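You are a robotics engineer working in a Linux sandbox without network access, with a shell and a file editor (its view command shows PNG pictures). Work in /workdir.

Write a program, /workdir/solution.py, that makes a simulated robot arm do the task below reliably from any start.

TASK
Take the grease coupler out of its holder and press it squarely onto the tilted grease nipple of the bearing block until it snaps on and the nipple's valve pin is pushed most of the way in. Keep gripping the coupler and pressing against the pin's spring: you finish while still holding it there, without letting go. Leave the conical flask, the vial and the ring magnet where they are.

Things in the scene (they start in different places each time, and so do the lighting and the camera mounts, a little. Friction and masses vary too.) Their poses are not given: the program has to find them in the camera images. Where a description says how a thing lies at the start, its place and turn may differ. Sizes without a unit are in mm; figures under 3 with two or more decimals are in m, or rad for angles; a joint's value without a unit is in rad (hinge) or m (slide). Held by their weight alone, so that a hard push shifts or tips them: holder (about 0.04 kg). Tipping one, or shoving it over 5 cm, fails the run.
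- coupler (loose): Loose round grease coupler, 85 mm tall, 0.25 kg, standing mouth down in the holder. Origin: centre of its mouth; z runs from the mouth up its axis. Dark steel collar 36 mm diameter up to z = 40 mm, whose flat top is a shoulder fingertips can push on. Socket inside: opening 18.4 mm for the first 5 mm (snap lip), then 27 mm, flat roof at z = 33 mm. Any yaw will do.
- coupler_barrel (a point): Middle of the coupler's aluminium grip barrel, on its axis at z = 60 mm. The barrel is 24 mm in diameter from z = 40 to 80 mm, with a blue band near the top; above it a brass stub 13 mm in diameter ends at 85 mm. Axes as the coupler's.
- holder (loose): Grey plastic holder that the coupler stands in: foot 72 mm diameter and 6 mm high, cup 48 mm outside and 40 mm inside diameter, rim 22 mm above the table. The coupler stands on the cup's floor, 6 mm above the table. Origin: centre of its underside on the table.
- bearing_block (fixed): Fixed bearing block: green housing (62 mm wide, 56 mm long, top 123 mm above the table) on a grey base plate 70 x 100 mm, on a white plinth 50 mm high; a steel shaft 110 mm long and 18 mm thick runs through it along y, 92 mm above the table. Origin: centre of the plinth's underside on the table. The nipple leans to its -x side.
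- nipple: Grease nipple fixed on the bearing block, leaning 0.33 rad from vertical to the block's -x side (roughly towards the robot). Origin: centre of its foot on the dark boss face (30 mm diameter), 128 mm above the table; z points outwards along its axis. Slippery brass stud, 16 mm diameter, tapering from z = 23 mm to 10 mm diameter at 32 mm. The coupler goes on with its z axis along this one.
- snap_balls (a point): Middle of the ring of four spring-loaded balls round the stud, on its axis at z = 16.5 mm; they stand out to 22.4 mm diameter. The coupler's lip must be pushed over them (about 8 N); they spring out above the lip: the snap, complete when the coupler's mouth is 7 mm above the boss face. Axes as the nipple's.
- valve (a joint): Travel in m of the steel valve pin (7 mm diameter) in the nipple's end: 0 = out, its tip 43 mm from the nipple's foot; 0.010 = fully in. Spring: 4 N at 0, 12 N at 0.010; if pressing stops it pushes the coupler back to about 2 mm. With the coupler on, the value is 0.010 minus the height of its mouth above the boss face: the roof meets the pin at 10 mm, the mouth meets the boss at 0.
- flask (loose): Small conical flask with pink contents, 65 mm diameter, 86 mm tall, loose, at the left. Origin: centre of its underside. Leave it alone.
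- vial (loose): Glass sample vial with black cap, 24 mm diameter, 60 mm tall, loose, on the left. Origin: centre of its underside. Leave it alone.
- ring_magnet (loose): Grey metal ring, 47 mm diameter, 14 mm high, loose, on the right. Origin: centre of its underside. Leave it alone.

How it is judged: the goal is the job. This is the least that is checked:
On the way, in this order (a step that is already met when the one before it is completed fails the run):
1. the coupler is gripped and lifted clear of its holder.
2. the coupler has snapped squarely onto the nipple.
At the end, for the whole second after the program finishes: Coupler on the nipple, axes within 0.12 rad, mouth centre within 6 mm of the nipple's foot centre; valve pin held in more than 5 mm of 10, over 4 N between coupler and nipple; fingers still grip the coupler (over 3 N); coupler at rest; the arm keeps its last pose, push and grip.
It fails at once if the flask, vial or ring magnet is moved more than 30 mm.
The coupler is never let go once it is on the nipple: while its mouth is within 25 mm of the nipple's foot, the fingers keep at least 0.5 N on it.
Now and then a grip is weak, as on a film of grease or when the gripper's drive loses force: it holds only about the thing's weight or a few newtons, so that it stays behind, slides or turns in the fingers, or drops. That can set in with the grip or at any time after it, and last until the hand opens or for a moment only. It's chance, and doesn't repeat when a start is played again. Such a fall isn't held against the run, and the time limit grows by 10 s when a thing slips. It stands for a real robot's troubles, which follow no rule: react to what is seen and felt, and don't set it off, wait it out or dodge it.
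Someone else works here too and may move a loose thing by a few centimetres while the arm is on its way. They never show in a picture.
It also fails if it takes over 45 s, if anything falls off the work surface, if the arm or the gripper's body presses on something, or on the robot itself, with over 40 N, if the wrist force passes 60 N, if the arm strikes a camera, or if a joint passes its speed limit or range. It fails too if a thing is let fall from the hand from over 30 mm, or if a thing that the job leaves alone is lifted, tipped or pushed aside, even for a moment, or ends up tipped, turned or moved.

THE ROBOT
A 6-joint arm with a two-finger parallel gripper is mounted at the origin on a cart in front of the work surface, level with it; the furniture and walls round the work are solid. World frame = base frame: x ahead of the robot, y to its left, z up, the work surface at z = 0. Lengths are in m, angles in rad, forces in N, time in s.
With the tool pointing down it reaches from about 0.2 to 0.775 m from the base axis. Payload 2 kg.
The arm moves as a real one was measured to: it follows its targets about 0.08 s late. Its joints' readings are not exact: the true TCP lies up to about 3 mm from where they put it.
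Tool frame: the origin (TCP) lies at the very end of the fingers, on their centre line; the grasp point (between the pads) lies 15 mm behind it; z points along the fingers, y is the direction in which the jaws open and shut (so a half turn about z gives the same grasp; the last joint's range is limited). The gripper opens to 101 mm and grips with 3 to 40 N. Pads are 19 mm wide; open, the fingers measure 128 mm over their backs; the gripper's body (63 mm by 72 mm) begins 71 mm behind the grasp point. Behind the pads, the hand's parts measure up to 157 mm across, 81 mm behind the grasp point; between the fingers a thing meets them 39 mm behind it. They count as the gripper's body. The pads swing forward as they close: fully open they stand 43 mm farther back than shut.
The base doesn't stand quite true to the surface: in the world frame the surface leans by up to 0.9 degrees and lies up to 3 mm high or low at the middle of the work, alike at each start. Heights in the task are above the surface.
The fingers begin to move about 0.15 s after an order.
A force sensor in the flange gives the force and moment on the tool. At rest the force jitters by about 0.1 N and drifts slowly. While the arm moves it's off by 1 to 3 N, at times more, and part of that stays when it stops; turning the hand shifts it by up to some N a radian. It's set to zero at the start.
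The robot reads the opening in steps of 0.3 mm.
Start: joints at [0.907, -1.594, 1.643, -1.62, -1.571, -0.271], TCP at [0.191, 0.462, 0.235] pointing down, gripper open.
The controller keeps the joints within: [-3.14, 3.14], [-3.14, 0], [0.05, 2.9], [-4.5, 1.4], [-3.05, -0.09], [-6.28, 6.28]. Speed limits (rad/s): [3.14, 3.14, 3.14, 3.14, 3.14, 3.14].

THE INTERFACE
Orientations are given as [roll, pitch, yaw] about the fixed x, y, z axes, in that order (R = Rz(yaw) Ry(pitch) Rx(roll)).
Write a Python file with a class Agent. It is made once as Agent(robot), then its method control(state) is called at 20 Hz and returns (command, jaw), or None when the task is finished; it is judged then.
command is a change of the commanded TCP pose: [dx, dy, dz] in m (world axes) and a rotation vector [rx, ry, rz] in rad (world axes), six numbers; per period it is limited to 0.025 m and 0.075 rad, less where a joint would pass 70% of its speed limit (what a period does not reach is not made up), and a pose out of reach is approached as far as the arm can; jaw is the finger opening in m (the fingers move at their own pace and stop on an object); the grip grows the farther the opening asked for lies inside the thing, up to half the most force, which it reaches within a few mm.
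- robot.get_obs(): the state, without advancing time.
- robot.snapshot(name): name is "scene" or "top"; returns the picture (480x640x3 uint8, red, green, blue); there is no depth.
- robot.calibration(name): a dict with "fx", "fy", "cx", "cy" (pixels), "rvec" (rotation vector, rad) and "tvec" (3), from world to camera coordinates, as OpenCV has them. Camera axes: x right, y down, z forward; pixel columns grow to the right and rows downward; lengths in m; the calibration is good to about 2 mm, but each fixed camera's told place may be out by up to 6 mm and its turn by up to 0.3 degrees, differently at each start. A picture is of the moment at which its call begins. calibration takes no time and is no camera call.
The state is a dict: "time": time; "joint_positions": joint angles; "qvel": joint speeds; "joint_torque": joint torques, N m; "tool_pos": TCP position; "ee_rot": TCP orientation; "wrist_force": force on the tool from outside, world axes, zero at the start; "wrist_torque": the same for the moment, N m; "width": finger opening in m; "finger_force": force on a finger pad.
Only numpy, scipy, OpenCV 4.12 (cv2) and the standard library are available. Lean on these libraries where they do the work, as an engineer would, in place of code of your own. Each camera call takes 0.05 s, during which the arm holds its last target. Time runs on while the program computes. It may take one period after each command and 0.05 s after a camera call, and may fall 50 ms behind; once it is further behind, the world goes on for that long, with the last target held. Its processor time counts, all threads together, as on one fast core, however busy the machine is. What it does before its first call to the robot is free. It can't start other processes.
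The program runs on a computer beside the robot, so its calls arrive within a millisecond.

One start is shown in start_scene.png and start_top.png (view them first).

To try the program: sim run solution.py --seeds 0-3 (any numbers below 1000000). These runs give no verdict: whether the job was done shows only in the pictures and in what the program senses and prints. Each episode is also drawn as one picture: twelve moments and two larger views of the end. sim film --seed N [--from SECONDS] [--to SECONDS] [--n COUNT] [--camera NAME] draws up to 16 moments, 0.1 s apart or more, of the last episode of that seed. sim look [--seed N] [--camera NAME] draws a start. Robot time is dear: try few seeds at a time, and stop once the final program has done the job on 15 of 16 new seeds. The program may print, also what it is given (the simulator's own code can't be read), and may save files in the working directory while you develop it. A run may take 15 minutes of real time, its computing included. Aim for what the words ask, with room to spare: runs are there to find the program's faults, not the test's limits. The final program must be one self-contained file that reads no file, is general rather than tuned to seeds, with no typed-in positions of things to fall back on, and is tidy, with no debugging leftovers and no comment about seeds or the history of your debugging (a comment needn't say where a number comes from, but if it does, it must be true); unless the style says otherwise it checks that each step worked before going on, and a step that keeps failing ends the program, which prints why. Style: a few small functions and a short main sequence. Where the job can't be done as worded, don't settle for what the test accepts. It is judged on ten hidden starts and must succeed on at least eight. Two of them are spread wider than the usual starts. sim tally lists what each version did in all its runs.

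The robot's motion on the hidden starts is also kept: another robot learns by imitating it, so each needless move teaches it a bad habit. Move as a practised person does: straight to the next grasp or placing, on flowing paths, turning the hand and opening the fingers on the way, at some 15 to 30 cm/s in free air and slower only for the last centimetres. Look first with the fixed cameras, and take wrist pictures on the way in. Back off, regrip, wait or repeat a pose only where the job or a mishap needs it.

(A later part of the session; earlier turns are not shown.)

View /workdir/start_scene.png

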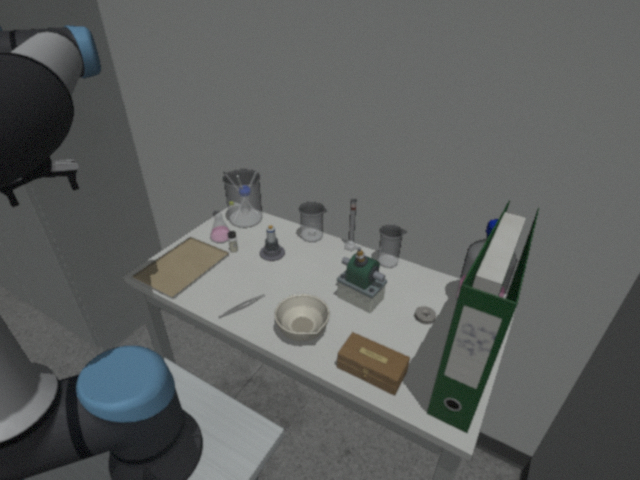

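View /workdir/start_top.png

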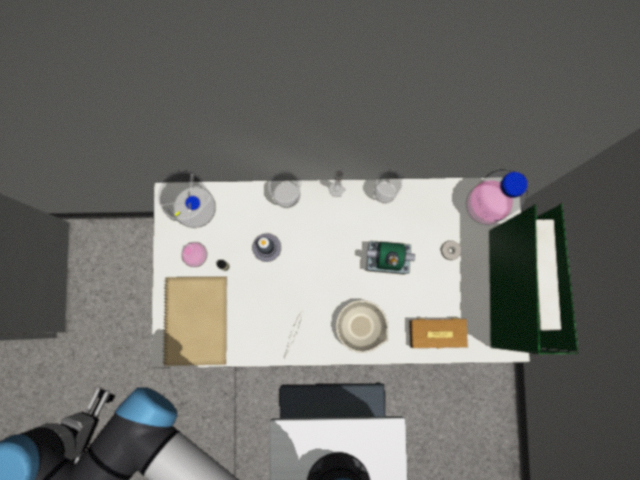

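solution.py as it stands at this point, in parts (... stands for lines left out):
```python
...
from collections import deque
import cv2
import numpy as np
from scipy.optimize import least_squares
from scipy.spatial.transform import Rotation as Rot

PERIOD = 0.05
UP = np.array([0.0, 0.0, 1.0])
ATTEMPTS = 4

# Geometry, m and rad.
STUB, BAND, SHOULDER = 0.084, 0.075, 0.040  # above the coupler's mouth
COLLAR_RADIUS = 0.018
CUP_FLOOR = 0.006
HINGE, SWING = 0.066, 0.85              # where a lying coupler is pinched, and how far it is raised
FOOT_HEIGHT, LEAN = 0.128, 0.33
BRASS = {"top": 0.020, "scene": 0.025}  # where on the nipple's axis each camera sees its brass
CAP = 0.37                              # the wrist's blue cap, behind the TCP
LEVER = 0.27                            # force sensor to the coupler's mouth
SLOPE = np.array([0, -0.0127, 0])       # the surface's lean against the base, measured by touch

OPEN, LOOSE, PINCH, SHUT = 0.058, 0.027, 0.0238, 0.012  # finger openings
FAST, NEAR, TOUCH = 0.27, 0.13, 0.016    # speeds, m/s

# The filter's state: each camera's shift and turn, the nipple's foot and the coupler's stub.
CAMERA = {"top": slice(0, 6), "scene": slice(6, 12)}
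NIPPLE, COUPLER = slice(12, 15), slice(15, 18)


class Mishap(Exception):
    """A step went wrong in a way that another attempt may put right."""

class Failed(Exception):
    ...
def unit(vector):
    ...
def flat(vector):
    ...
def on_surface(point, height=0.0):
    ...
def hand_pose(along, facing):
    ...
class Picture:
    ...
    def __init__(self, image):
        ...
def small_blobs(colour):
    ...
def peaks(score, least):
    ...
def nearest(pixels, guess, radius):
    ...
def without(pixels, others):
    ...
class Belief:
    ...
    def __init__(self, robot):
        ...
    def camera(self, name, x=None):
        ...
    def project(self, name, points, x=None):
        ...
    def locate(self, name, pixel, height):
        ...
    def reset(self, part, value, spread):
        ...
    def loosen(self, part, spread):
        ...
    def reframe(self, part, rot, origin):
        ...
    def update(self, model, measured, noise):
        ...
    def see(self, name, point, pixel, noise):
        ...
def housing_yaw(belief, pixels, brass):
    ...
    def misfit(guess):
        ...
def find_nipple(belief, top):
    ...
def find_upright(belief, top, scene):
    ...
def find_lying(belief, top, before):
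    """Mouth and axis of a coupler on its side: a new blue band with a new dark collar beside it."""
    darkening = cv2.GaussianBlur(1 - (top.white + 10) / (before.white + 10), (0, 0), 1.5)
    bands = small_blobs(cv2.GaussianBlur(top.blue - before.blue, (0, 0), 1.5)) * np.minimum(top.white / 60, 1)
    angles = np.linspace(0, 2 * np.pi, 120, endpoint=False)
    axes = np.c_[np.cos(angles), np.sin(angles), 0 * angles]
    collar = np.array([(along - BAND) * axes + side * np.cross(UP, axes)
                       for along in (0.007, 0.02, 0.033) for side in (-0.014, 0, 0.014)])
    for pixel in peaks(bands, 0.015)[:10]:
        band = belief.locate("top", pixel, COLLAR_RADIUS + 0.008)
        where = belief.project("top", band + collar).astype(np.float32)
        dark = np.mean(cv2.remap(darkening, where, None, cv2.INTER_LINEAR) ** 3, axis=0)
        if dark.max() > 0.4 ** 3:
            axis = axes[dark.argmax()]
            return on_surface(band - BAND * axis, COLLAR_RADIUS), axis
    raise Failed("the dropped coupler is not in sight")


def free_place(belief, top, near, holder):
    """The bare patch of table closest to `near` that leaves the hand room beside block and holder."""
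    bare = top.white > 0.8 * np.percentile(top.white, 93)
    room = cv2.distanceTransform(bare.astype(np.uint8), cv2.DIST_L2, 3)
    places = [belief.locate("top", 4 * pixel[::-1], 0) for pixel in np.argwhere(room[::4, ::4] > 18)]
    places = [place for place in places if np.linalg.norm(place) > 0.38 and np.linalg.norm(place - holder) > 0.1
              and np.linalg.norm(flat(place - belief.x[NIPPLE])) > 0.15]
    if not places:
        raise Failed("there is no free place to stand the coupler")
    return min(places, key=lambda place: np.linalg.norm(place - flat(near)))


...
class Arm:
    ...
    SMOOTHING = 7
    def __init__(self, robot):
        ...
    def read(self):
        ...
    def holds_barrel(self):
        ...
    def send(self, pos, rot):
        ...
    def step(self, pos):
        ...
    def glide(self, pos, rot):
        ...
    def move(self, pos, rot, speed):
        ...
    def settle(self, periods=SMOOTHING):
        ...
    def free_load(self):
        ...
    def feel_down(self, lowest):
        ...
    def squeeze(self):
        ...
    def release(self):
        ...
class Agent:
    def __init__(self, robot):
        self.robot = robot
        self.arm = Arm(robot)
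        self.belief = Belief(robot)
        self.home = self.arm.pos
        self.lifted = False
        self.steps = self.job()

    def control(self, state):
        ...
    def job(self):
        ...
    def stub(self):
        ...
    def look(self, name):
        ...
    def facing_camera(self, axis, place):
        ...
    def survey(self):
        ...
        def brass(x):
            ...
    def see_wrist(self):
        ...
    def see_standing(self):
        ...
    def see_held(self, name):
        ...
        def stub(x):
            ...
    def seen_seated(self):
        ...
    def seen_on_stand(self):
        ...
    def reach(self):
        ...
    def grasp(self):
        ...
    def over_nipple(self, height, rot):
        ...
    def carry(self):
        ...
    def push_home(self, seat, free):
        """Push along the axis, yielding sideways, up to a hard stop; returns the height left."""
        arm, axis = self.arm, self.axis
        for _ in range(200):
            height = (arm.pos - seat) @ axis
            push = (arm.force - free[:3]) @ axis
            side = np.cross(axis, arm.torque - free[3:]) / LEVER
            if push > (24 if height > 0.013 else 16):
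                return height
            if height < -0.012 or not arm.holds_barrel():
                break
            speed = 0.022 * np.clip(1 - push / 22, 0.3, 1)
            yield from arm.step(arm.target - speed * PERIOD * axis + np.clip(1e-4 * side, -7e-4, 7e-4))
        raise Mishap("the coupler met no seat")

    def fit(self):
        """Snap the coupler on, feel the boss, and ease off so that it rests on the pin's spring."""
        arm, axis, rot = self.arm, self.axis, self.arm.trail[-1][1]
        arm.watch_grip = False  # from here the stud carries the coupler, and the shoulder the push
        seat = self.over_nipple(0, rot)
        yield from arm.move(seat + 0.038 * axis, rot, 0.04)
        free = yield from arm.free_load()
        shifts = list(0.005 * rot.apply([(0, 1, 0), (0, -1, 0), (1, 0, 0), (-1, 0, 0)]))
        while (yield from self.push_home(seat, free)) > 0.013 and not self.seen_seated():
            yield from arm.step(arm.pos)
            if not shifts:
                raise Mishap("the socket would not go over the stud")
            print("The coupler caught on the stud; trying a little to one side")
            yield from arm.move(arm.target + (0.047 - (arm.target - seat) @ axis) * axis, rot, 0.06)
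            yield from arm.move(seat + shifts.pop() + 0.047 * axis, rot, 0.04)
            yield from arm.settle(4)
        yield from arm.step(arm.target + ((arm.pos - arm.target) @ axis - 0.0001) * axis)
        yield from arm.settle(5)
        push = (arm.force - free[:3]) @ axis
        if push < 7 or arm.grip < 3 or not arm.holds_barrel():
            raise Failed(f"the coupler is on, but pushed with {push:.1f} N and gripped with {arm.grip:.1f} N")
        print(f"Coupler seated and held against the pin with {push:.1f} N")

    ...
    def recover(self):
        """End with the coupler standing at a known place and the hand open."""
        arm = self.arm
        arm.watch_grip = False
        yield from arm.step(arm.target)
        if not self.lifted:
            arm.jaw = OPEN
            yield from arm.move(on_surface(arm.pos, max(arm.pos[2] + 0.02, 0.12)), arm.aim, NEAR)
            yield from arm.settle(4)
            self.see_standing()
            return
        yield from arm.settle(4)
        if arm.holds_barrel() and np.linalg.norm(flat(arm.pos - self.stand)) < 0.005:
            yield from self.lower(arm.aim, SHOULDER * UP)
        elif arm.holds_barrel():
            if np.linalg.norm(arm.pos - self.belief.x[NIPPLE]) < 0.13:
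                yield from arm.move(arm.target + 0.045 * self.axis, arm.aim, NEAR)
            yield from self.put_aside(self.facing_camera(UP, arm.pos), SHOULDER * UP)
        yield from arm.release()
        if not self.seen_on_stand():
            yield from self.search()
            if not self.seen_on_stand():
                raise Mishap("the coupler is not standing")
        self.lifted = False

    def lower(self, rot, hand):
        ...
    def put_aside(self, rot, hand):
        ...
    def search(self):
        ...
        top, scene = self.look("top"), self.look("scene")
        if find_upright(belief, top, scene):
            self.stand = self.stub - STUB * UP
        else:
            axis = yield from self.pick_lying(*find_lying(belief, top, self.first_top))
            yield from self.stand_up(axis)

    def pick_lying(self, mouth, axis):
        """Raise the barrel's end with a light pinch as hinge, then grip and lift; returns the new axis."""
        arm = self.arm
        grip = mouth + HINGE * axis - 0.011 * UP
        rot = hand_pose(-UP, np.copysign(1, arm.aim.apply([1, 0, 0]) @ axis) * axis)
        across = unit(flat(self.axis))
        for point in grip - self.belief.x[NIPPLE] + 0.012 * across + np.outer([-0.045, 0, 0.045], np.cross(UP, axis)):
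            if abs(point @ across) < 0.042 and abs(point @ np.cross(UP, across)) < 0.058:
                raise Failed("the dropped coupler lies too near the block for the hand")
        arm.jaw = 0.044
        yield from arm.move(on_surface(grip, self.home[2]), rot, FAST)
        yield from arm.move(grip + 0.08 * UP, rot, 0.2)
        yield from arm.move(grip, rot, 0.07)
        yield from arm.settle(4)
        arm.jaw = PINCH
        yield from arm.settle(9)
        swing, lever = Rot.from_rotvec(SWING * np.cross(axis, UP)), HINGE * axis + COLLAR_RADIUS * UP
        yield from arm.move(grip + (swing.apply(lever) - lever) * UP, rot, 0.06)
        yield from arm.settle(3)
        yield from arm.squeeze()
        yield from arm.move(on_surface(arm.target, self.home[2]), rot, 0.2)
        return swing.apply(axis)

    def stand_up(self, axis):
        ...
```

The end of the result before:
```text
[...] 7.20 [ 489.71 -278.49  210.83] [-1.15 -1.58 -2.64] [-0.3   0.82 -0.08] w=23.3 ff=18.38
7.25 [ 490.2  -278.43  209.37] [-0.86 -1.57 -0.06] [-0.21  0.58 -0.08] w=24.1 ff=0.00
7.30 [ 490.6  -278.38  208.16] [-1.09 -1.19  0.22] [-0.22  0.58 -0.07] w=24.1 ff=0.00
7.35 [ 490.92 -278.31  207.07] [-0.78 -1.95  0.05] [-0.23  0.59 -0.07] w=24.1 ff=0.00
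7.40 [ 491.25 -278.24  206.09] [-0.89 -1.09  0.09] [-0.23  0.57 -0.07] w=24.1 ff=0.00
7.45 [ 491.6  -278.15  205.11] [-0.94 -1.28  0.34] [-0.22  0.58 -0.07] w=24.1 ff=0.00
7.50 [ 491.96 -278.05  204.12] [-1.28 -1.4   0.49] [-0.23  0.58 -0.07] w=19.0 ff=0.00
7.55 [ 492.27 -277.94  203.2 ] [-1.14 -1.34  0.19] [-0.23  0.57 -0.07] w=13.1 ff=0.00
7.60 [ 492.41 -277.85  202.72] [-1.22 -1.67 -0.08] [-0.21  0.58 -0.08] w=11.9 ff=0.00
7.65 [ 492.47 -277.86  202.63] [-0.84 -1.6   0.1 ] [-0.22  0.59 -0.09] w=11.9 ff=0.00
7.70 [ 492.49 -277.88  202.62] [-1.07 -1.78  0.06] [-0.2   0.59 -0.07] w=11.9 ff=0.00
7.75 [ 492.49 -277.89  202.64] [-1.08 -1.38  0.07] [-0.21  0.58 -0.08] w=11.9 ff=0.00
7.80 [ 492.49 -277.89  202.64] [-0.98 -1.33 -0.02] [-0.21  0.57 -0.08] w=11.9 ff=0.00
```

```bash
cd /workdir; python3 - <<'E'
s=open('solution.py').read()
def rep(a,b):
    global s
    assert s.count(a)>=1,a
    s=s.replace(a,b)
a=s.index('# Geometry');b=s.index("# The filter's state")
s=s[:a]+'''# Geometry, m and rad.
STUB, BAND, SHOULDER = 0.084, 0.075, 0.040  # above the coupler's mouth
COLLAR_RADIUS = 0.018
CUP_FLOOR = 0.006
FOOT_HEIGHT, LEAN = 0.128, 0.33             # of the nipple
BRASS = {"top": 0.020, "scene": 0.025}      # where on the nipple's axis each camera sees its brass
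SNAPPED = 0.013                             # a hard stop below this height is the boss
CAP = 0.37                                  # the wrist's blue cap, behind the TCP
LEVER = 0.27                                # force sensor to the coupler's mouth
SLOPE = np.array([0, -0.0127, 0])           # the surface's lean against the base, measured by touch
HINGE, SWING = 0.066, 0.85                  # where a lying coupler is pinched; how far it is raised

OPEN, NARROW, LOOSE, PINCH, SHUT = 0.058, 0.044, 0.027, 0.0238, 0.012  # finger openings, m
FAST, NEAR, TOUCH = 0.27, 0.13, 0.016                                  # speeds, m/s

'''+s[b:]
rep("arm.jaw = 0.044","arm.jaw = NARROW")
rep("height > 0.013 else","height > SNAPPED else");rep("> 0.013 and not","> SNAPPED and not")
a=s.index("        across = unit(flat(self.axis))");b=s.index("        arm.jaw = NARROW")
s=s[:a]+'''        if self.near_block(grip + np.outer([-0.045, 0, 0.045], np.cross(UP, axis))):
            raise Failed("the dropped coupler lies too near the block for the hand")
'''+s[b:]
rep('''    def pick_lying(''','''    def near_block(self, points):
        """Whether any of the points is over the block's base plate or just beside it."""
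        lean = unit(flat(self.axis))
        offsets = points - (self.belief.x[NIPPLE] - 0.012 * lean)
        return np.any((np.abs(offsets @ lean) < 0.042) & (np.abs(offsets @ np.cross(UP, lean)) < 0.058))

    def pick_lying(''')
rep('''        print(f"Coupler seated and held against the pin with {push:.1f} N")''','''        print(f"Coupler on, {1000 * (arm.pos - bottom) @ axis:.1f} mm off the boss: "
              f"pushed with {push:.1f} N, gripped with {arm.grip:.1f} N")''')
rep('''        yield from arm.step(arm.target + ((arm.pos - arm.target) @ axis - 0.0001) * axis)''','''        bottom = arm.pos
        yield from arm.step(arm.target + ((bottom - arm.target) @ axis) * axis)''')
rep('raise Failed("the dropped coupler is not in sight")','raise Failed("the dropped coupler is not to be seen on the table")')
rep("        self.lifted = False\n        self.steps","        self.lifted = False  # gripped since it was last seen standing\n        self.steps")
open('solution.py','w').write(s)
E
awk 'length>110{print FILENAME": "FNR": "length}' solution.py; sed -n '/^class Arm/,$p' solution.py; wc -l solution.py; python3 -m pyflakes solution.py
```

```text
solution.py: 238: 112
class Arm:
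    """Motions are generators of one command per period.

    Straight moves are sent through a moving average, so that one flows into the next: a move
    returns while the hand is still some way from its end, and settle() lets the hand arrive.
    """

    SMOOTHING = 7

    def __init__(self, robot):
        self.robot = robot
        self.read()
        self.target, self.aim, self.jaw = self.pos, self.rot, self.width
        self.trail = deque([(self.pos, self.rot)] * self.SMOOTHING, self.SMOOTHING)
        self.watch_grip = False

    def read(self):
        state = self.robot.get_obs()
        self.pos, self.rot = np.array(state["tool_pos"]), Rot.from_euler("xyz", state["ee_rot"])
        self.force, self.torque = np.array(state["wrist_force"]), np.array(state["wrist_torque"])
        self.width, self.grip = state["width"], state["finger_force"]

    def holds_barrel(self):
        return self.jaw == SHUT and 0.020 < self.width < 0.027

    def send(self, pos, rot):
        command = np.r_[pos - self.target, (rot * self.aim.inv()).as_rotvec()]
        self.target, self.aim = pos, rot
        yield command, self.jaw
        self.read()
        if self.watch_grip and not (self.holds_barrel() and self.grip > 10):
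            raise Mishap("the grip gave way")

    def step(self, pos):
        """One period without smoothing, for moves guided by force."""
        self.trail.extend([(pos, self.aim)] * self.SMOOTHING)
        yield from self.send(pos, self.aim)

    def glide(self, pos, rot):
        self.trail.append((pos, rot))
        places, turns = zip(*self.trail)
        yield from self.send(np.mean(places, 0), Rot.concatenate(turns).mean())

    def move(self, pos, rot, speed):
        start, start_rot = self.trail[-1]
        turn = (rot * start_rot.inv()).as_rotvec()
        steps = int(max(np.linalg.norm(pos - start) / speed, np.linalg.norm(turn) / 1.1) / PERIOD) + 1
        limit = max(18, np.linalg.norm(self.force) + 10)
        for share in np.arange(1, steps + 1) / steps:
            yield from self.glide(start + share * (pos - start), Rot.from_rotvec(share * turn) * start_rot)
            if np.linalg.norm(self.force) > limit:
                yield from self.step(self.pos)
                raise Mishap("the hand bumped into something")

    def settle(self, periods=SMOOTHING):
        for _ in range(periods):
            yield from self.glide(*self.trail[-1])

    def free_load(self):
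        """The mean wrist force and moment over the next periods, while nothing is touched."""
        loads = []
        for _ in range(3):
            yield from self.settle(1)
            loads.append(np.r_[self.force, self.torque])
        return np.mean(loads, axis=0)

    def feel_down(self, lowest):
        """Arrive, then sink until something carries the hand; False if nothing has by `lowest`."""
        free = self.force[2]
        for _ in range(self.SMOOTHING - 1):
            if self.force[2] - free < 8:
                yield from self.settle(1)
        while self.force[2] - free < 6:
            if self.pos[2] < lowest:
                return False
            yield from self.step(self.target - TOUCH * PERIOD * UP)
        yield from self.step(self.pos + 0.0003 * UP)
        return True

    def squeeze(self):
        self.jaw = SHUT
        for _ in range(16):
            yield from self.settle(1)
            if self.grip > 14:
                break
        if not self.holds_barrel():
            raise Mishap("the fingers missed the barrel")

    def release(self):
        self.watch_grip, self.jaw = False, OPEN
        yield from self.settle(9)


# ---------------------------------------------------------------- the job

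class Agent:
    def __init__(self, robot):
        self.robot = robot
        self.arm = Arm(robot)
        self.belief = Belief(robot)
        self.home = self.arm.pos
        self.lifted = False  # gripped since it was last seen standing
        self.steps = self.job()

    def control(self, state):
        try:
            return next(self.steps, None)
        except Failed as reason:
            print("Stopped:", reason)
            return None

    def job(self):
        self.survey()
        for attempt in range(ATTEMPTS):
            try:
                if attempt:
                    yield from self.recover()
                yield from self.reach()
                yield from self.grasp()
                yield from self.carry()
                yield from self.fit()
                return
            except Mishap as reason:
                print("Mishap:", reason)
        raise Failed(f"all {ATTEMPTS} attempts went wrong")

    # Looking

    @property
    def stub(self):
        return self.belief.x[COUPLER].copy()

    def look(self, name):
        self.arm.read()
        return Picture(self.robot.snapshot(name))

    def facing_camera(self, axis, place):
        """Hand orientation down `axis` that shows the scene camera the stub between the fingers."""
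        return hand_pose(-axis, flat(place - self.belief.camera("scene")[1]))

    def survey(self):
        belief = self.belief
        self.first_top, scene = self.look("top"), self.look("scene")
        self.axis = find_nipple(belief, self.first_top)
        if not find_upright(belief, self.first_top, scene):
            raise Failed("the coupler is not in sight")

        def brass(x):
            return x[NIPPLE] + BRASS["scene"] * self.axis
        pixel = nearest(scene.spots, belief.project("scene", brass(belief.x)), 3.5)
        if pixel is not None:
            belief.see("scene", brass, pixel, 0.5)
        self.clutter = without(scene.spots, belief.project("scene", self.stub))
        self.stand = self.stub - STUB * UP

    def see_wrist(self):
        """Tie the top camera to the arm by the blue cap on the tool's axis."""
        blue = self.look("top").blue > 0.23
        cap = self.arm.pos - self.arm.rot.apply(CAP * UP)
        _, _, stats, centres = cv2.connectedComponentsWithStats(blue.astype(np.uint8))
        pixel = nearest(centres[stats[:, cv2.CC_STAT_AREA] > 1000], self.belief.project("top", cap), 10)
        if pixel is not None:
            self.belief.see("top", lambda x: cap, pixel, 1.4)

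    def see_standing(self):
        """Follow the standing coupler; returns how far it has moved, 0 if it is hidden."""
        belief, before = self.belief, self.stub
        spots = without(self.look("scene").spots, self.clutter)
        guess = belief.project("scene", before)
        close = spots[np.linalg.norm(spots - guess, axis=1) < 35]
        if len(close) and nearest(close, guess, 1.5) is None:
            belief.loosen(COUPLER, [0.03, 0.03, 0.0005])
            belief.see("scene", lambda x: x[COUPLER], close[0], 0.3)
        return np.linalg.norm(self.stub - before)

    def see_held(self, name):
        """Check that the stub is still where it was in the hand, and refine that place."""
        arm, belief = self.arm, self.belief
        spots = self.look(name).spots

        def stub(x):
            return arm.pos + arm.rot.apply(x[COUPLER])
        guess = belief.project(name, stub(belief.x))
        pixel = nearest(spots, guess, 3.5)
        if pixel is not None:
            belief.loosen(COUPLER, [0.0005] * 3)
            belief.see(name, stub, pixel, 0.4)
        elif name == "scene" and nearest(without(spots, self.clutter), guess, 14) is not None:
            raise Mishap("the coupler slid in the fingers")

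    def seen_seated(self):
        seated = self.belief.project("scene", self.belief.x[NIPPLE] + STUB * self.axis)
        return nearest(self.look("scene").spots, seated, 2.5) is not None

    def seen_on_stand(self):
        belief, stub = self.belief, self.stand + STUB * UP
        pixel = nearest(without(self.look("scene").spots, self.clutter), belief.project("scene", stub), 9)
        if pixel is not None:
            belief.reset(COUPLER, stub, [0.01, 0.01, 0.0015])
            belief.see("scene", lambda x: x[COUPLER], pixel, 0.3)
        return pixel is not None

    # Steps

    def reach(self):
        """Bring the open fingers down round the barrel, following the coupler if it is moved."""
        arm, rot = self.arm, self.facing_camera(UP, self.stub)
        arm.jaw = OPEN
        if np.linalg.norm(flat(arm.pos - self.stub)) > 0.1:
            above = self.stub + 0.12 * UP
            yield from arm.move(above + 0.07 * unit(flat(arm.pos - above)), rot, FAST)
            self.see_standing()
            yield from arm.move(self.stub + 0.065 * UP, rot, FAST)
            self.see_wrist()
        if np.linalg.norm(flat(arm.pos - self.stub)) > 0.008 or arm.pos[2] > self.stub[2]:
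            for _ in range(3):
                yield from arm.move(self.stub + 0.01 * UP, rot, NEAR)
                if self.see_standing() < 0.006:
                    break
        yield from arm.move(self.stub + (SHOULDER + 0.005 - STUB) * UP, rot, NEAR)
        if self.see_standing() > 0.006:
            raise Mishap("the coupler was moved")

    def grasp(self):
        """Set the fingertips on the shoulder, so that pressing needs no friction, and grip."""
        arm, belief = self.arm, self.belief
        arm.jaw = LOOSE
        if not (yield from arm.feel_down(self.stub[2] + SHOULDER - STUB - 0.016)):
            raise Mishap("the fingertips missed the shoulder")
        yield from arm.squeeze()
        self.lifted = arm.watch_grip = True
        self.stand = arm.pos - SHOULDER * UP
        belief.reframe(COUPLER, arm.rot, arm.pos)
        belief.loosen(COUPLER, [0.0007, 0.01, 0.0005])
        belief.update(lambda x: x[COUPLER][1:], [0, SHOULDER - STUB], 0.0007)
        self.see_held("scene")

    def over_nipple(self, height, rot):
        """TCP position that puts the coupler's mouth on the nipple's axis, `height` from its foot."""
        return self.belief.x[NIPPLE] + (height + STUB) * self.axis - rot.apply(self.stub)

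    def carry(self):
        arm = self.arm
        yield from arm.move(arm.target + 0.06 * UP, arm.aim, 0.16)
        self.see_held("scene")
        self.belief.loosen(COUPLER, [0.0015, 0.001, 0.001])
        rot = self.facing_camera(self.axis, self.belief.x[NIPPLE])
        hover = self.over_nipple(0.08, rot)
        yield from arm.move(hover + 0.07 * unit(flat(arm.pos - hover)), rot, FAST)
        yield from arm.move(hover, rot, 0.2)
        yield from arm.move(self.over_nipple(0.060, rot), rot, 0.08)
        self.see_held("scene")
        yield from arm.move(self.over_nipple(0.051, rot), rot, 0.06)
        self.see_held("top")

    def push_home(self, seat, free):
        """Push along the axis, yielding sideways, up to a hard stop; returns the height left."""
        arm, axis = self.arm, self.axis
        for _ in range(200):
            height = (arm.pos - seat) @ axis
            push = (arm.force - free[:3]) @ axis
            side = np.cross(axis, arm.torque - free[3:]) / LEVER
            if push > (24 if height > SNAPPED else 16):
                return height
            if height < -0.012 or not arm.holds_barrel():
                break
            speed = 0.022 * np.clip(1 - push / 22, 0.3, 1)
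            yield from arm.step(arm.target - speed * PERIOD * axis + np.clip(1e-4 * side, -7e-4, 7e-4))
        raise Mishap("the coupler met no seat")

    def fit(self):
        """Snap the coupler on, feel the boss, and ease off so that it rests on the pin's spring."""
        arm, axis, rot = self.arm, self.axis, self.arm.trail[-1][1]
        arm.watch_grip = False  # from here the stud carries the coupler, and the shoulder the push
        seat = self.over_nipple(0, rot)
        yield from arm.move(seat + 0.038 * axis, rot, 0.04)
        free = yield from arm.free_load()
        shifts = list(0.005 * rot.apply([(0, 1, 0), (0, -1, 0), (1, 0, 0), (-1, 0, 0)]))
        while (yield from self.push_home(seat, free)) > SNAPPED and not self.seen_seated():
            yield from arm.step(arm.pos)
            if not shifts:
                raise Mishap("the socket would not go over the stud")
            print("The coupler caught on the stud; trying a little to one side")
            yield from arm.move(arm.target + (0.047 - (arm.target - seat) @ axis) * axis, rot, 0.06)
            yield from arm.move(seat + shifts.pop() + 0.047 * axis, rot, 0.04)
            yield from arm.settle(4)
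        bottom = arm.pos
        yield from arm.step(arm.target + ((bottom - arm.target) @ axis) * axis)
        yield from arm.settle(5)
        push = (arm.force - free[:3]) @ axis
        if push < 7 or arm.grip < 3 or not arm.holds_barrel():
            raise Failed(f"the coupler is on, but pushed with {push:.1f} N and gripped with {arm.grip:.1f} N")
        print(f"Coupler on, {1000 * (arm.pos - bottom) @ axis:.1f} mm off the boss: "
              f"pushed with {push:.1f} N, gripped with {arm.grip:.1f} N")

    # Recovering

    def recover(self):
        """End with the coupler standing at a known place and the hand open."""
        arm = self.arm
        arm.watch_grip = False
        yield from arm.step(arm.target)
        if not self.lifted:
            arm.jaw = OPEN
            yield from arm.move(on_surface(arm.pos, max(arm.pos[2] + 0.02, 0.12)), arm.aim, NEAR)
            yield from arm.settle(4)
            self.see_standing()
            return
        yield from arm.settle(4)
        if arm.holds_barrel() and np.linalg.norm(flat(arm.pos - self.stand)) < 0.005:
            yield from self.lower(arm.aim, SHOULDER * UP)
        elif arm.holds_barrel():
            if np.linalg.norm(arm.pos - self.belief.x[NIPPLE]) < 0.13:
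                yield from arm.move(arm.target + 0.045 * self.axis, arm.aim, NEAR)
            yield from self.put_aside(self.facing_camera(UP, arm.pos), SHOULDER * UP)
        yield from arm.release()
        if not self.seen_on_stand():
            yield from self.search()
            if not self.seen_on_stand():
                raise Mishap("the coupler is not standing")
        self.lifted = False

    def lower(self, rot, hand):
        """Set the coupler on its stand; `hand` is the TCP's offset from its mouth."""
        arm, down = self.arm, self.stand + hand
        yield from arm.move(down + min(0.025, arm.pos[2] - down[2]) * UP, rot, NEAR)
        if arm.holds_barrel():
            yield from arm.feel_down(down[2] - 0.01)

    def put_aside(self, rot, hand):
        arm = self.arm
        self.stand = free_place(self.belief, self.first_top, arm.pos, self.stand)
        yield from arm.move(on_surface(self.stand + hand, max(arm.trail[-1][0][2], 0.14)), rot, 0.2)
        yield from self.lower(rot, hand)

    def search(self):
        """Clear the cameras' view and find the dropped coupler; stand it up if it lies on its side."""
        arm, belief = self.arm, self.belief
        rot = self.facing_camera(UP, arm.pos)
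        yield from arm.move(on_surface(arm.pos, max(arm.pos[2], self.home[2])), rot, FAST)
        yield from arm.move(self.home, rot, FAST)
        yield from arm.settle()
        top, scene = self.look("top"), self.look("scene")
        if find_upright(belief, top, scene):
            self.stand = self.stub - STUB * UP
        else:
            axis = yield from self.pick_lying(*find_lying(belief, top, self.first_top))
            yield from self.stand_up(axis)

    def near_block(self, points):
        """Whether any of the points is over the block's base plate or just beside it."""
        lean = unit(flat(self.axis))
        offsets = points - (self.belief.x[NIPPLE] - 0.012 * lean)
        return np.any((np.abs(offsets @ lean) < 0.042) & (np.abs(offsets @ np.cross(UP, lean)) < 0.058))

    def pick_lying(self, mouth, axis):
        """Raise the barrel's end with a light pinch as hinge, then grip and lift; returns the new axis."""
        arm = self.arm
        grip = mouth + HINGE * axis - 0.011 * UP
        rot = hand_pose(-UP, np.copysign(1, arm.aim.apply([1, 0, 0]) @ axis) * axis)
        if self.near_block(grip + np.outer([-0.045, 0, 0.045], np.cross(UP, axis))):
            raise Failed("the dropped coupler lies too near the block for the hand")
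        arm.jaw = NARROW
        yield from arm.move(on_surface(grip, self.home[2]), rot, FAST)
        yield from arm.move(grip + 0.08 * UP, rot, 0.2)
        yield from arm.move(grip, rot, 0.07)
        yield from arm.settle(4)
        arm.jaw = PINCH
        yield from arm.settle(9)
        swing, lever = Rot.from_rotvec(SWING * np.cross(axis, UP)), HINGE * axis + COLLAR_RADIUS * UP
        yield from arm.move(grip + (swing.apply(lever) - lever) * UP, rot, 0.06)
        yield from arm.settle(3)
        yield from arm.squeeze()
        yield from arm.move(on_surface(arm.target, self.home[2]), rot, 0.2)
        return swing.apply(axis)

    def stand_up(self, axis):
        """Tilt the hand until `axis` is upright, leave the coupler on the table and come above it."""
        arm, turn = self.arm, Rot.align_vectors(UP, axis)[0]
        back = turn.apply(UP)
        yield from self.put_aside(turn * arm.aim, HINGE * UP - 0.011 * back)
        yield from arm.release()
        yield from arm.move(arm.target + 0.06 * back, arm.aim, NEAR)
        yield from arm.move(self.stand + (STUB + 0.04) * UP, self.facing_camera(UP, self.stand), NEAR)
        yield from arm.settle()
631 solution.py
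```

```bash
cd /workdir; python3 - <<'E'
s=open('solution.py').read()
def rep(a,b):
    global s
    assert s.count(a)==1,a
    s=s.replace(a,b)
rep("def see_held(self, name):","def see_held(self, name, tolerance=3.5):")
rep("pixel = nearest(spots, guess, 3.5)","pixel = nearest(spots, guess, tolerance)")
rep('''0.0007)
        self.see_held("scene")''','''0.0007)
        self.see_held("scene", tolerance=6)  # closing may have centred it''')
rep('''        if np.linalg.norm(flat(arm.pos - self.stub)) > 0.1:
            above''','''        if arm.pos[2] < self.stub[2] and np.linalg.norm(flat(arm.pos - self.stub)) > 0.008:
            yield from arm.move(on_surface(arm.pos, STUB + 0.025), arm.aim, NEAR)
            yield from arm.settle()
        if np.linalg.norm(flat(arm.pos - self.stub)) > 0.1:
            above''')
rep("if np.linalg.norm(flat(arm.pos - self.stub)) > 0.008 or arm.pos[2] > self.stub[2]:","if arm.pos[2] > self.stub[2]:")
rep('''    places = [place for place in places if np.linalg.norm(place) > 0.38 and np.linalg.norm(place - holder) > 0.1
''','''    places = [place for place in places
              if np.linalg.norm(place) > 0.38 and np.linalg.norm(place - holder) > 0.1
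''')
open('solution.py','w').write(s)
E
sed -n '1,/^class Arm/p' solution.py; ls -tr data/rg_* | grep -n -e 5340_13810 -e 5365_13718 -e 5191_13878 -e 5393_13623
```

```text
"""Take the grease coupler from its holder and press it onto the tilted nipple.

The fixed cameras find the coupler's brass stub and the nipple. Their mounting errors are larger
than the socket forgives, so a Kalman filter estimates those too, from pictures of the wrist and
of the stub in the hand. The last centimetres are guided by the wrist's force sensor.
"""
from collections import deque

import cv2
import numpy as np
from scipy.optimize import least_squares
from scipy.spatial.transform import Rotation as Rot

PERIOD = 0.05
UP = np.array([0.0, 0.0, 1.0])
ATTEMPTS = 4

# Geometry, m and rad.
STUB, BAND, SHOULDER = 0.084, 0.075, 0.040  # above the coupler's mouth
COLLAR_RADIUS = 0.018
CUP_FLOOR = 0.006
FOOT_HEIGHT, LEAN = 0.128, 0.33             # of the nipple
BRASS = {"top": 0.020, "scene": 0.025}      # where on the nipple's axis each camera sees its brass
SNAPPED = 0.013                             # a hard stop below this height is the boss
CAP = 0.37                                  # the wrist's blue cap, behind the TCP
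LEVER = 0.27                                # force sensor to the coupler's mouth
SLOPE = np.array([0, -0.0127, 0])           # the surface's lean against the base, measured by touch
HINGE, SWING = 0.066, 0.85                  # where a lying coupler is pinched; how far it is raised

OPEN, NARROW, LOOSE, PINCH, SHUT = 0.058, 0.044, 0.027, 0.0238, 0.012  # finger openings, m
FAST, NEAR, TOUCH = 0.27, 0.13, 0.016                                  # speeds, m/s

# The filter's state: each camera's shift and turn, the nipple's foot and the coupler's stub.
CAMERA = {"top": slice(0, 6), "scene": slice(6, 12)}
NIPPLE, COUPLER = slice(12, 15), slice(15, 18)


class Mishap(Exception):
    """A step went wrong in a way that another attempt may put right."""


class Failed(Exception):
    """The job cannot be finished."""


def unit(vector):
    return vector / np.linalg.norm(vector)


def flat(vector):
    return vector * [1, 1, 0]


def on_surface(point, height=0.0):
    return flat(point) + (SLOPE @ point + height) * UP


def hand_pose(along, facing):
    """Orientation with the fingers exactly `along`, and the jaws square to `facing`."""
    return Rot.align_vectors([along, facing], [UP, [1, 0, 0]], weights=[np.inf, 1])[0]


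# ---------------------------------------------------------------- seeing

class Picture:
    """A white-balanced image's colour maps and its small brass-coloured spots, strongest first."""

    def __init__(self, image):
        rgb = image.astype(np.float32)
        sample = rgb[::8, ::8].reshape(-1, 3) + 1
        rgb /= np.median(sample / sample.mean(1, keepdims=True), 0)
        r, g, b = cv2.split(cv2.GaussianBlur(rgb, (0, 0), 0.7))
        light = (r + g + b) / 3 + 15
        self.white = np.minimum(np.minimum(r, g), b)
        self.green = (g - 0.75 * r - 0.25 * b) / light
        self.blue = np.maximum(b - r, 0) / light
        yellow = np.maximum((r + g) / 2 - b, 0) / light
        self.spots = peaks(small_blobs(yellow), 0.075)


def small_blobs(colour):
    return cv2.GaussianBlur(colour, (0, 0), 1.2) - cv2.GaussianBlur(colour, (0, 0), 3.5)


def peaks(score, least):
    """Sub-pixel local maxima, strongest first."""
    is_peak = (score == cv2.dilate(score, np.ones((5, 5)))) & (score > least)
    v, u = np.argwhere(is_peak[1:-1, 1:-1]).T + 1
    mid = score[v, u]
    du, dv = [(b - a) / (2 * (2 * mid - a - b) + 1e-9)
              for a, b in ((score[v, u - 1], score[v, u + 1]), (score[v - 1, u], score[v + 1, u]))]
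    return np.c_[u + du, v + dv][np.argsort(-mid)]


def nearest(pixels, guess, radius):
    distance = np.linalg.norm(pixels - guess, axis=1)
    return pixels[distance.argmin()] if (distance < radius).any() else None


def without(pixels, others):
    return pixels[(np.linalg.norm(pixels[:, None] - others, axis=2) > 2.5).all(1)]


class Belief:
    """Extended Kalman filter. The stub is kept in the world frame, or in the tool's while held."""

    def __init__(self, robot):
        self.cameras = {name: robot.calibration(name) for name in CAMERA}
        self.x = np.zeros(18)
        self.cov = np.diag(np.repeat([0.003, 0.0026, 0.003, 0.0026, 0, 0], 3) ** 2)

    def camera(self, name, x=None):
        """Matrix from world directions to homogeneous pixels, and the camera's place."""
        cal, error = self.cameras[name], (self.x if x is None else x)[CAMERA[name]]
        rot = cv2.Rodrigues(np.asarray(cal["rvec"]))[0]
        lens = np.array([[cal["fx"], 0, cal["cx"]], [0, cal["fy"], cal["cy"]], [0, 0, 1]])
        return lens @ cv2.Rodrigues(error[3:])[0] @ rot, error[:3] - rot.T @ cal["tvec"]

    def project(self, name, points, x=None):
        matrix, centre = self.camera(name, x)
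        rays = (points - centre) @ matrix.T
        return rays[..., :2] / rays[..., 2:]

    def locate(self, name, pixel, height):
        """The point seen at `pixel` that lies `height` above the surface."""
        matrix, centre = self.camera(name)
        ray = np.linalg.solve(matrix, [*pixel, 1])
        return centre + ray * (height - centre @ (UP - SLOPE)) / (ray @ (UP - SLOPE))

    def reset(self, part, value, spread):
        self.x[part] = value
        self.cov[part, :] = self.cov[:, part] = 0
        self.loosen(part, spread)

    def loosen(self, part, spread):
        self.cov[part, part] += np.diag(np.square(spread))

    def reframe(self, part, rot, origin):
        change = np.eye(18)
        change[part, part] = rot.inv().as_matrix()
        self.x[part] -= origin
        self.x, self.cov = change @ self.x, change @ self.cov @ change.T

    def update(self, model, measured, noise):
        expected = model(self.x)
        slope = np.array([model(self.x + step) - expected for step in 1e-5 * np.eye(18)]).T / 1e-5
        spread = slope @ self.cov @ slope.T + noise ** 2 * np.eye(len(expected))
        gain = self.cov @ slope.T @ np.linalg.inv(spread)
        self.x = self.x + gain @ (measured - expected)
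        self.cov = self.cov - gain @ slope @ self.cov

    def see(self, name, point, pixel, noise):
        self.update(lambda x: self.project(name, point(x), x), pixel, noise)


def housing_yaw(belief, pixels, brass):
    """Fit the outline of the block's housing to its green pixels in the top picture."""
    angles = np.linspace(0, 2 * np.pi, 48, endpoint=False)
    directions = np.array([np.cos(angles), np.sin(angles)])
    outline = (pixels @ directions).max(0)
    profile = [(0.031 * c, 0.092 + 0.031 * s) for c, s in directions.T[:25]] + [(-0.031, 0.06), (0.031, 0.06)]
    housing = np.array([(x, y, z) for x, z in profile for y in (-0.028, 0.028)])

    def misfit(guess):
        x, y, yaw, margin = guess
        points = Rot.from_rotvec(yaw * UP).apply(housing) + [x, y, 0]
        return (belief.project("top", points) @ directions).max(0) - margin - outline

    centre = belief.locate("top", pixels.mean(0), 0.11)
    away = centre - brass
    start = [centre[0], centre[1], np.arctan2(away[1], away[0]), 2]
    return least_squares(misfit, start, x_scale=[0.002, 0.002, 0.05, 1]).x[2]


def find_nipple(belief, top):
    """Enter the strongest brass spot on an island of green in the belief; returns its axis."""
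    for pixel in top.spots:
        patch = cv2.getRectSubPix(top.green, (61, 61), pixel)
        table = np.median(patch)
        if np.percentile(patch[18:-18, 18:-18], 60) > table + 0.07 and table < 0.12:
            break
    else:
        raise Failed("the bearing block is not in sight")
    green = np.percentile(patch[15:-15, 15:-15], 85)
    _, labels = cv2.connectedComponents((patch > 0.55 * table + 0.45 * green).astype(np.uint8))
    housing = np.argwhere(labels == np.bincount(labels[15:-15, 15:-15].ravel())[1:].argmax() + 1)
    brass = belief.locate("top", pixel, FOOT_HEIGHT + BRASS["top"] * np.cos(LEAN))
    yaw = housing_yaw(belief, housing[:, ::-1] + pixel - 30, brass)
    axis = Rot.from_euler("yz", [-LEAN, yaw]).apply(UP)
    belief.reset(NIPPLE, brass - BRASS["top"] * axis, [0.02, 0.02, 0.0015])
    belief.see("top", lambda x: x[NIPPLE] + BRASS["top"] * axis, pixel, 0.5)
    return axis


def find_upright(belief, top, scene):
    """Enter the spot that both cameras see at an upright stub's height, above a blue band."""
    candidates = []
    for pixel in top.spots[:10]:
        stub = belief.locate("top", pixel, CUP_FLOOR + STUB)
        guess = belief.project("scene", stub)
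        match = nearest(scene.spots, guess, 9)
        if match is not None and np.linalg.norm(flat(stub - belief.x[NIPPLE])) > 0.06:
            band = cv2.getRectSubPix(scene.blue, (5, 7), match + [0, 5]).mean(1).max()
            candidates.append((band - 0.01 * np.linalg.norm(match - guess), stub, pixel, match))
    score, *best = max(candidates, key=lambda candidate: candidate[0], default=[0])
    if score < 0.02:
        return False
    stub, pixel, match = best
    belief.reset(COUPLER, stub, [0.02, 0.02, 0.0015])
    belief.see("top", lambda x: x[COUPLER], pixel, 0.3)
    belief.see("scene", lambda x: x[COUPLER], match, 0.3)
    return True


def find_lying(belief, top, before):
    """Mouth and axis of a coupler on its side: a new blue band with a new dark collar beside it."""
    darkening = cv2.GaussianBlur(1 - (top.white + 10) / (before.white + 10), (0, 0), 1.5)
    bands = small_blobs(cv2.GaussianBlur(top.blue - before.blue, (0, 0), 1.5)) * np.minimum(top.white / 60, 1)
    angles = np.linspace(0, 2 * np.pi, 120, endpoint=False)
    axes = np.c_[np.cos(angles), np.sin(angles), 0 * angles]
    collar = np.array([(along - BAND) * axes + side * np.cross(UP, axes)
                       for along in (0.007, 0.02, 0.033) for side in (-0.014, 0, 0.014)])
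    for pixel in peaks(bands, 0.015)[:10]:
        band = belief.locate("top", pixel, COLLAR_RADIUS + 0.008)
        where = belief.project("top", band + collar).astype(np.float32)
        dark = np.mean(cv2.remap(darkening, where, None, cv2.INTER_LINEAR) ** 3, axis=0)
        if dark.max() > 0.4 ** 3:
            axis = axes[dark.argmax()]
            return on_surface(band - BAND * axis, COLLAR_RADIUS), axis
    raise Failed("the dropped coupler is not to be seen on the table")


def free_place(belief, top, near, holder):
    """The bare patch of table closest to `near` that leaves the hand room beside block and holder."""
    bare = top.white > 0.8 * np.percentile(top.white, 93)
    room = cv2.distanceTransform(bare.astype(np.uint8), cv2.DIST_L2, 3)
    places = [belief.locate("top", 4 * pixel[::-1], 0) for pixel in np.argwhere(room[::4, ::4] > 18)]
    places = [place for place in places
              if np.linalg.norm(place) > 0.38 and np.linalg.norm(place - holder) > 0.1
              and np.linalg.norm(flat(place - belief.x[NIPPLE])) > 0.15]
    if not places:
        raise Failed("there is no free place to stand the coupler")
    return min(places, key=lambda place: np.linalg.norm(place - flat(near)))


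# ---------------------------------------------------------------- moving

class Arm:
6:data/rg_5365_13718.pkl
17:data/rg_5393_13623.pkl
19:data/rg_5340_13810.pkl
21:data/rg_5191_13878.pkl
```

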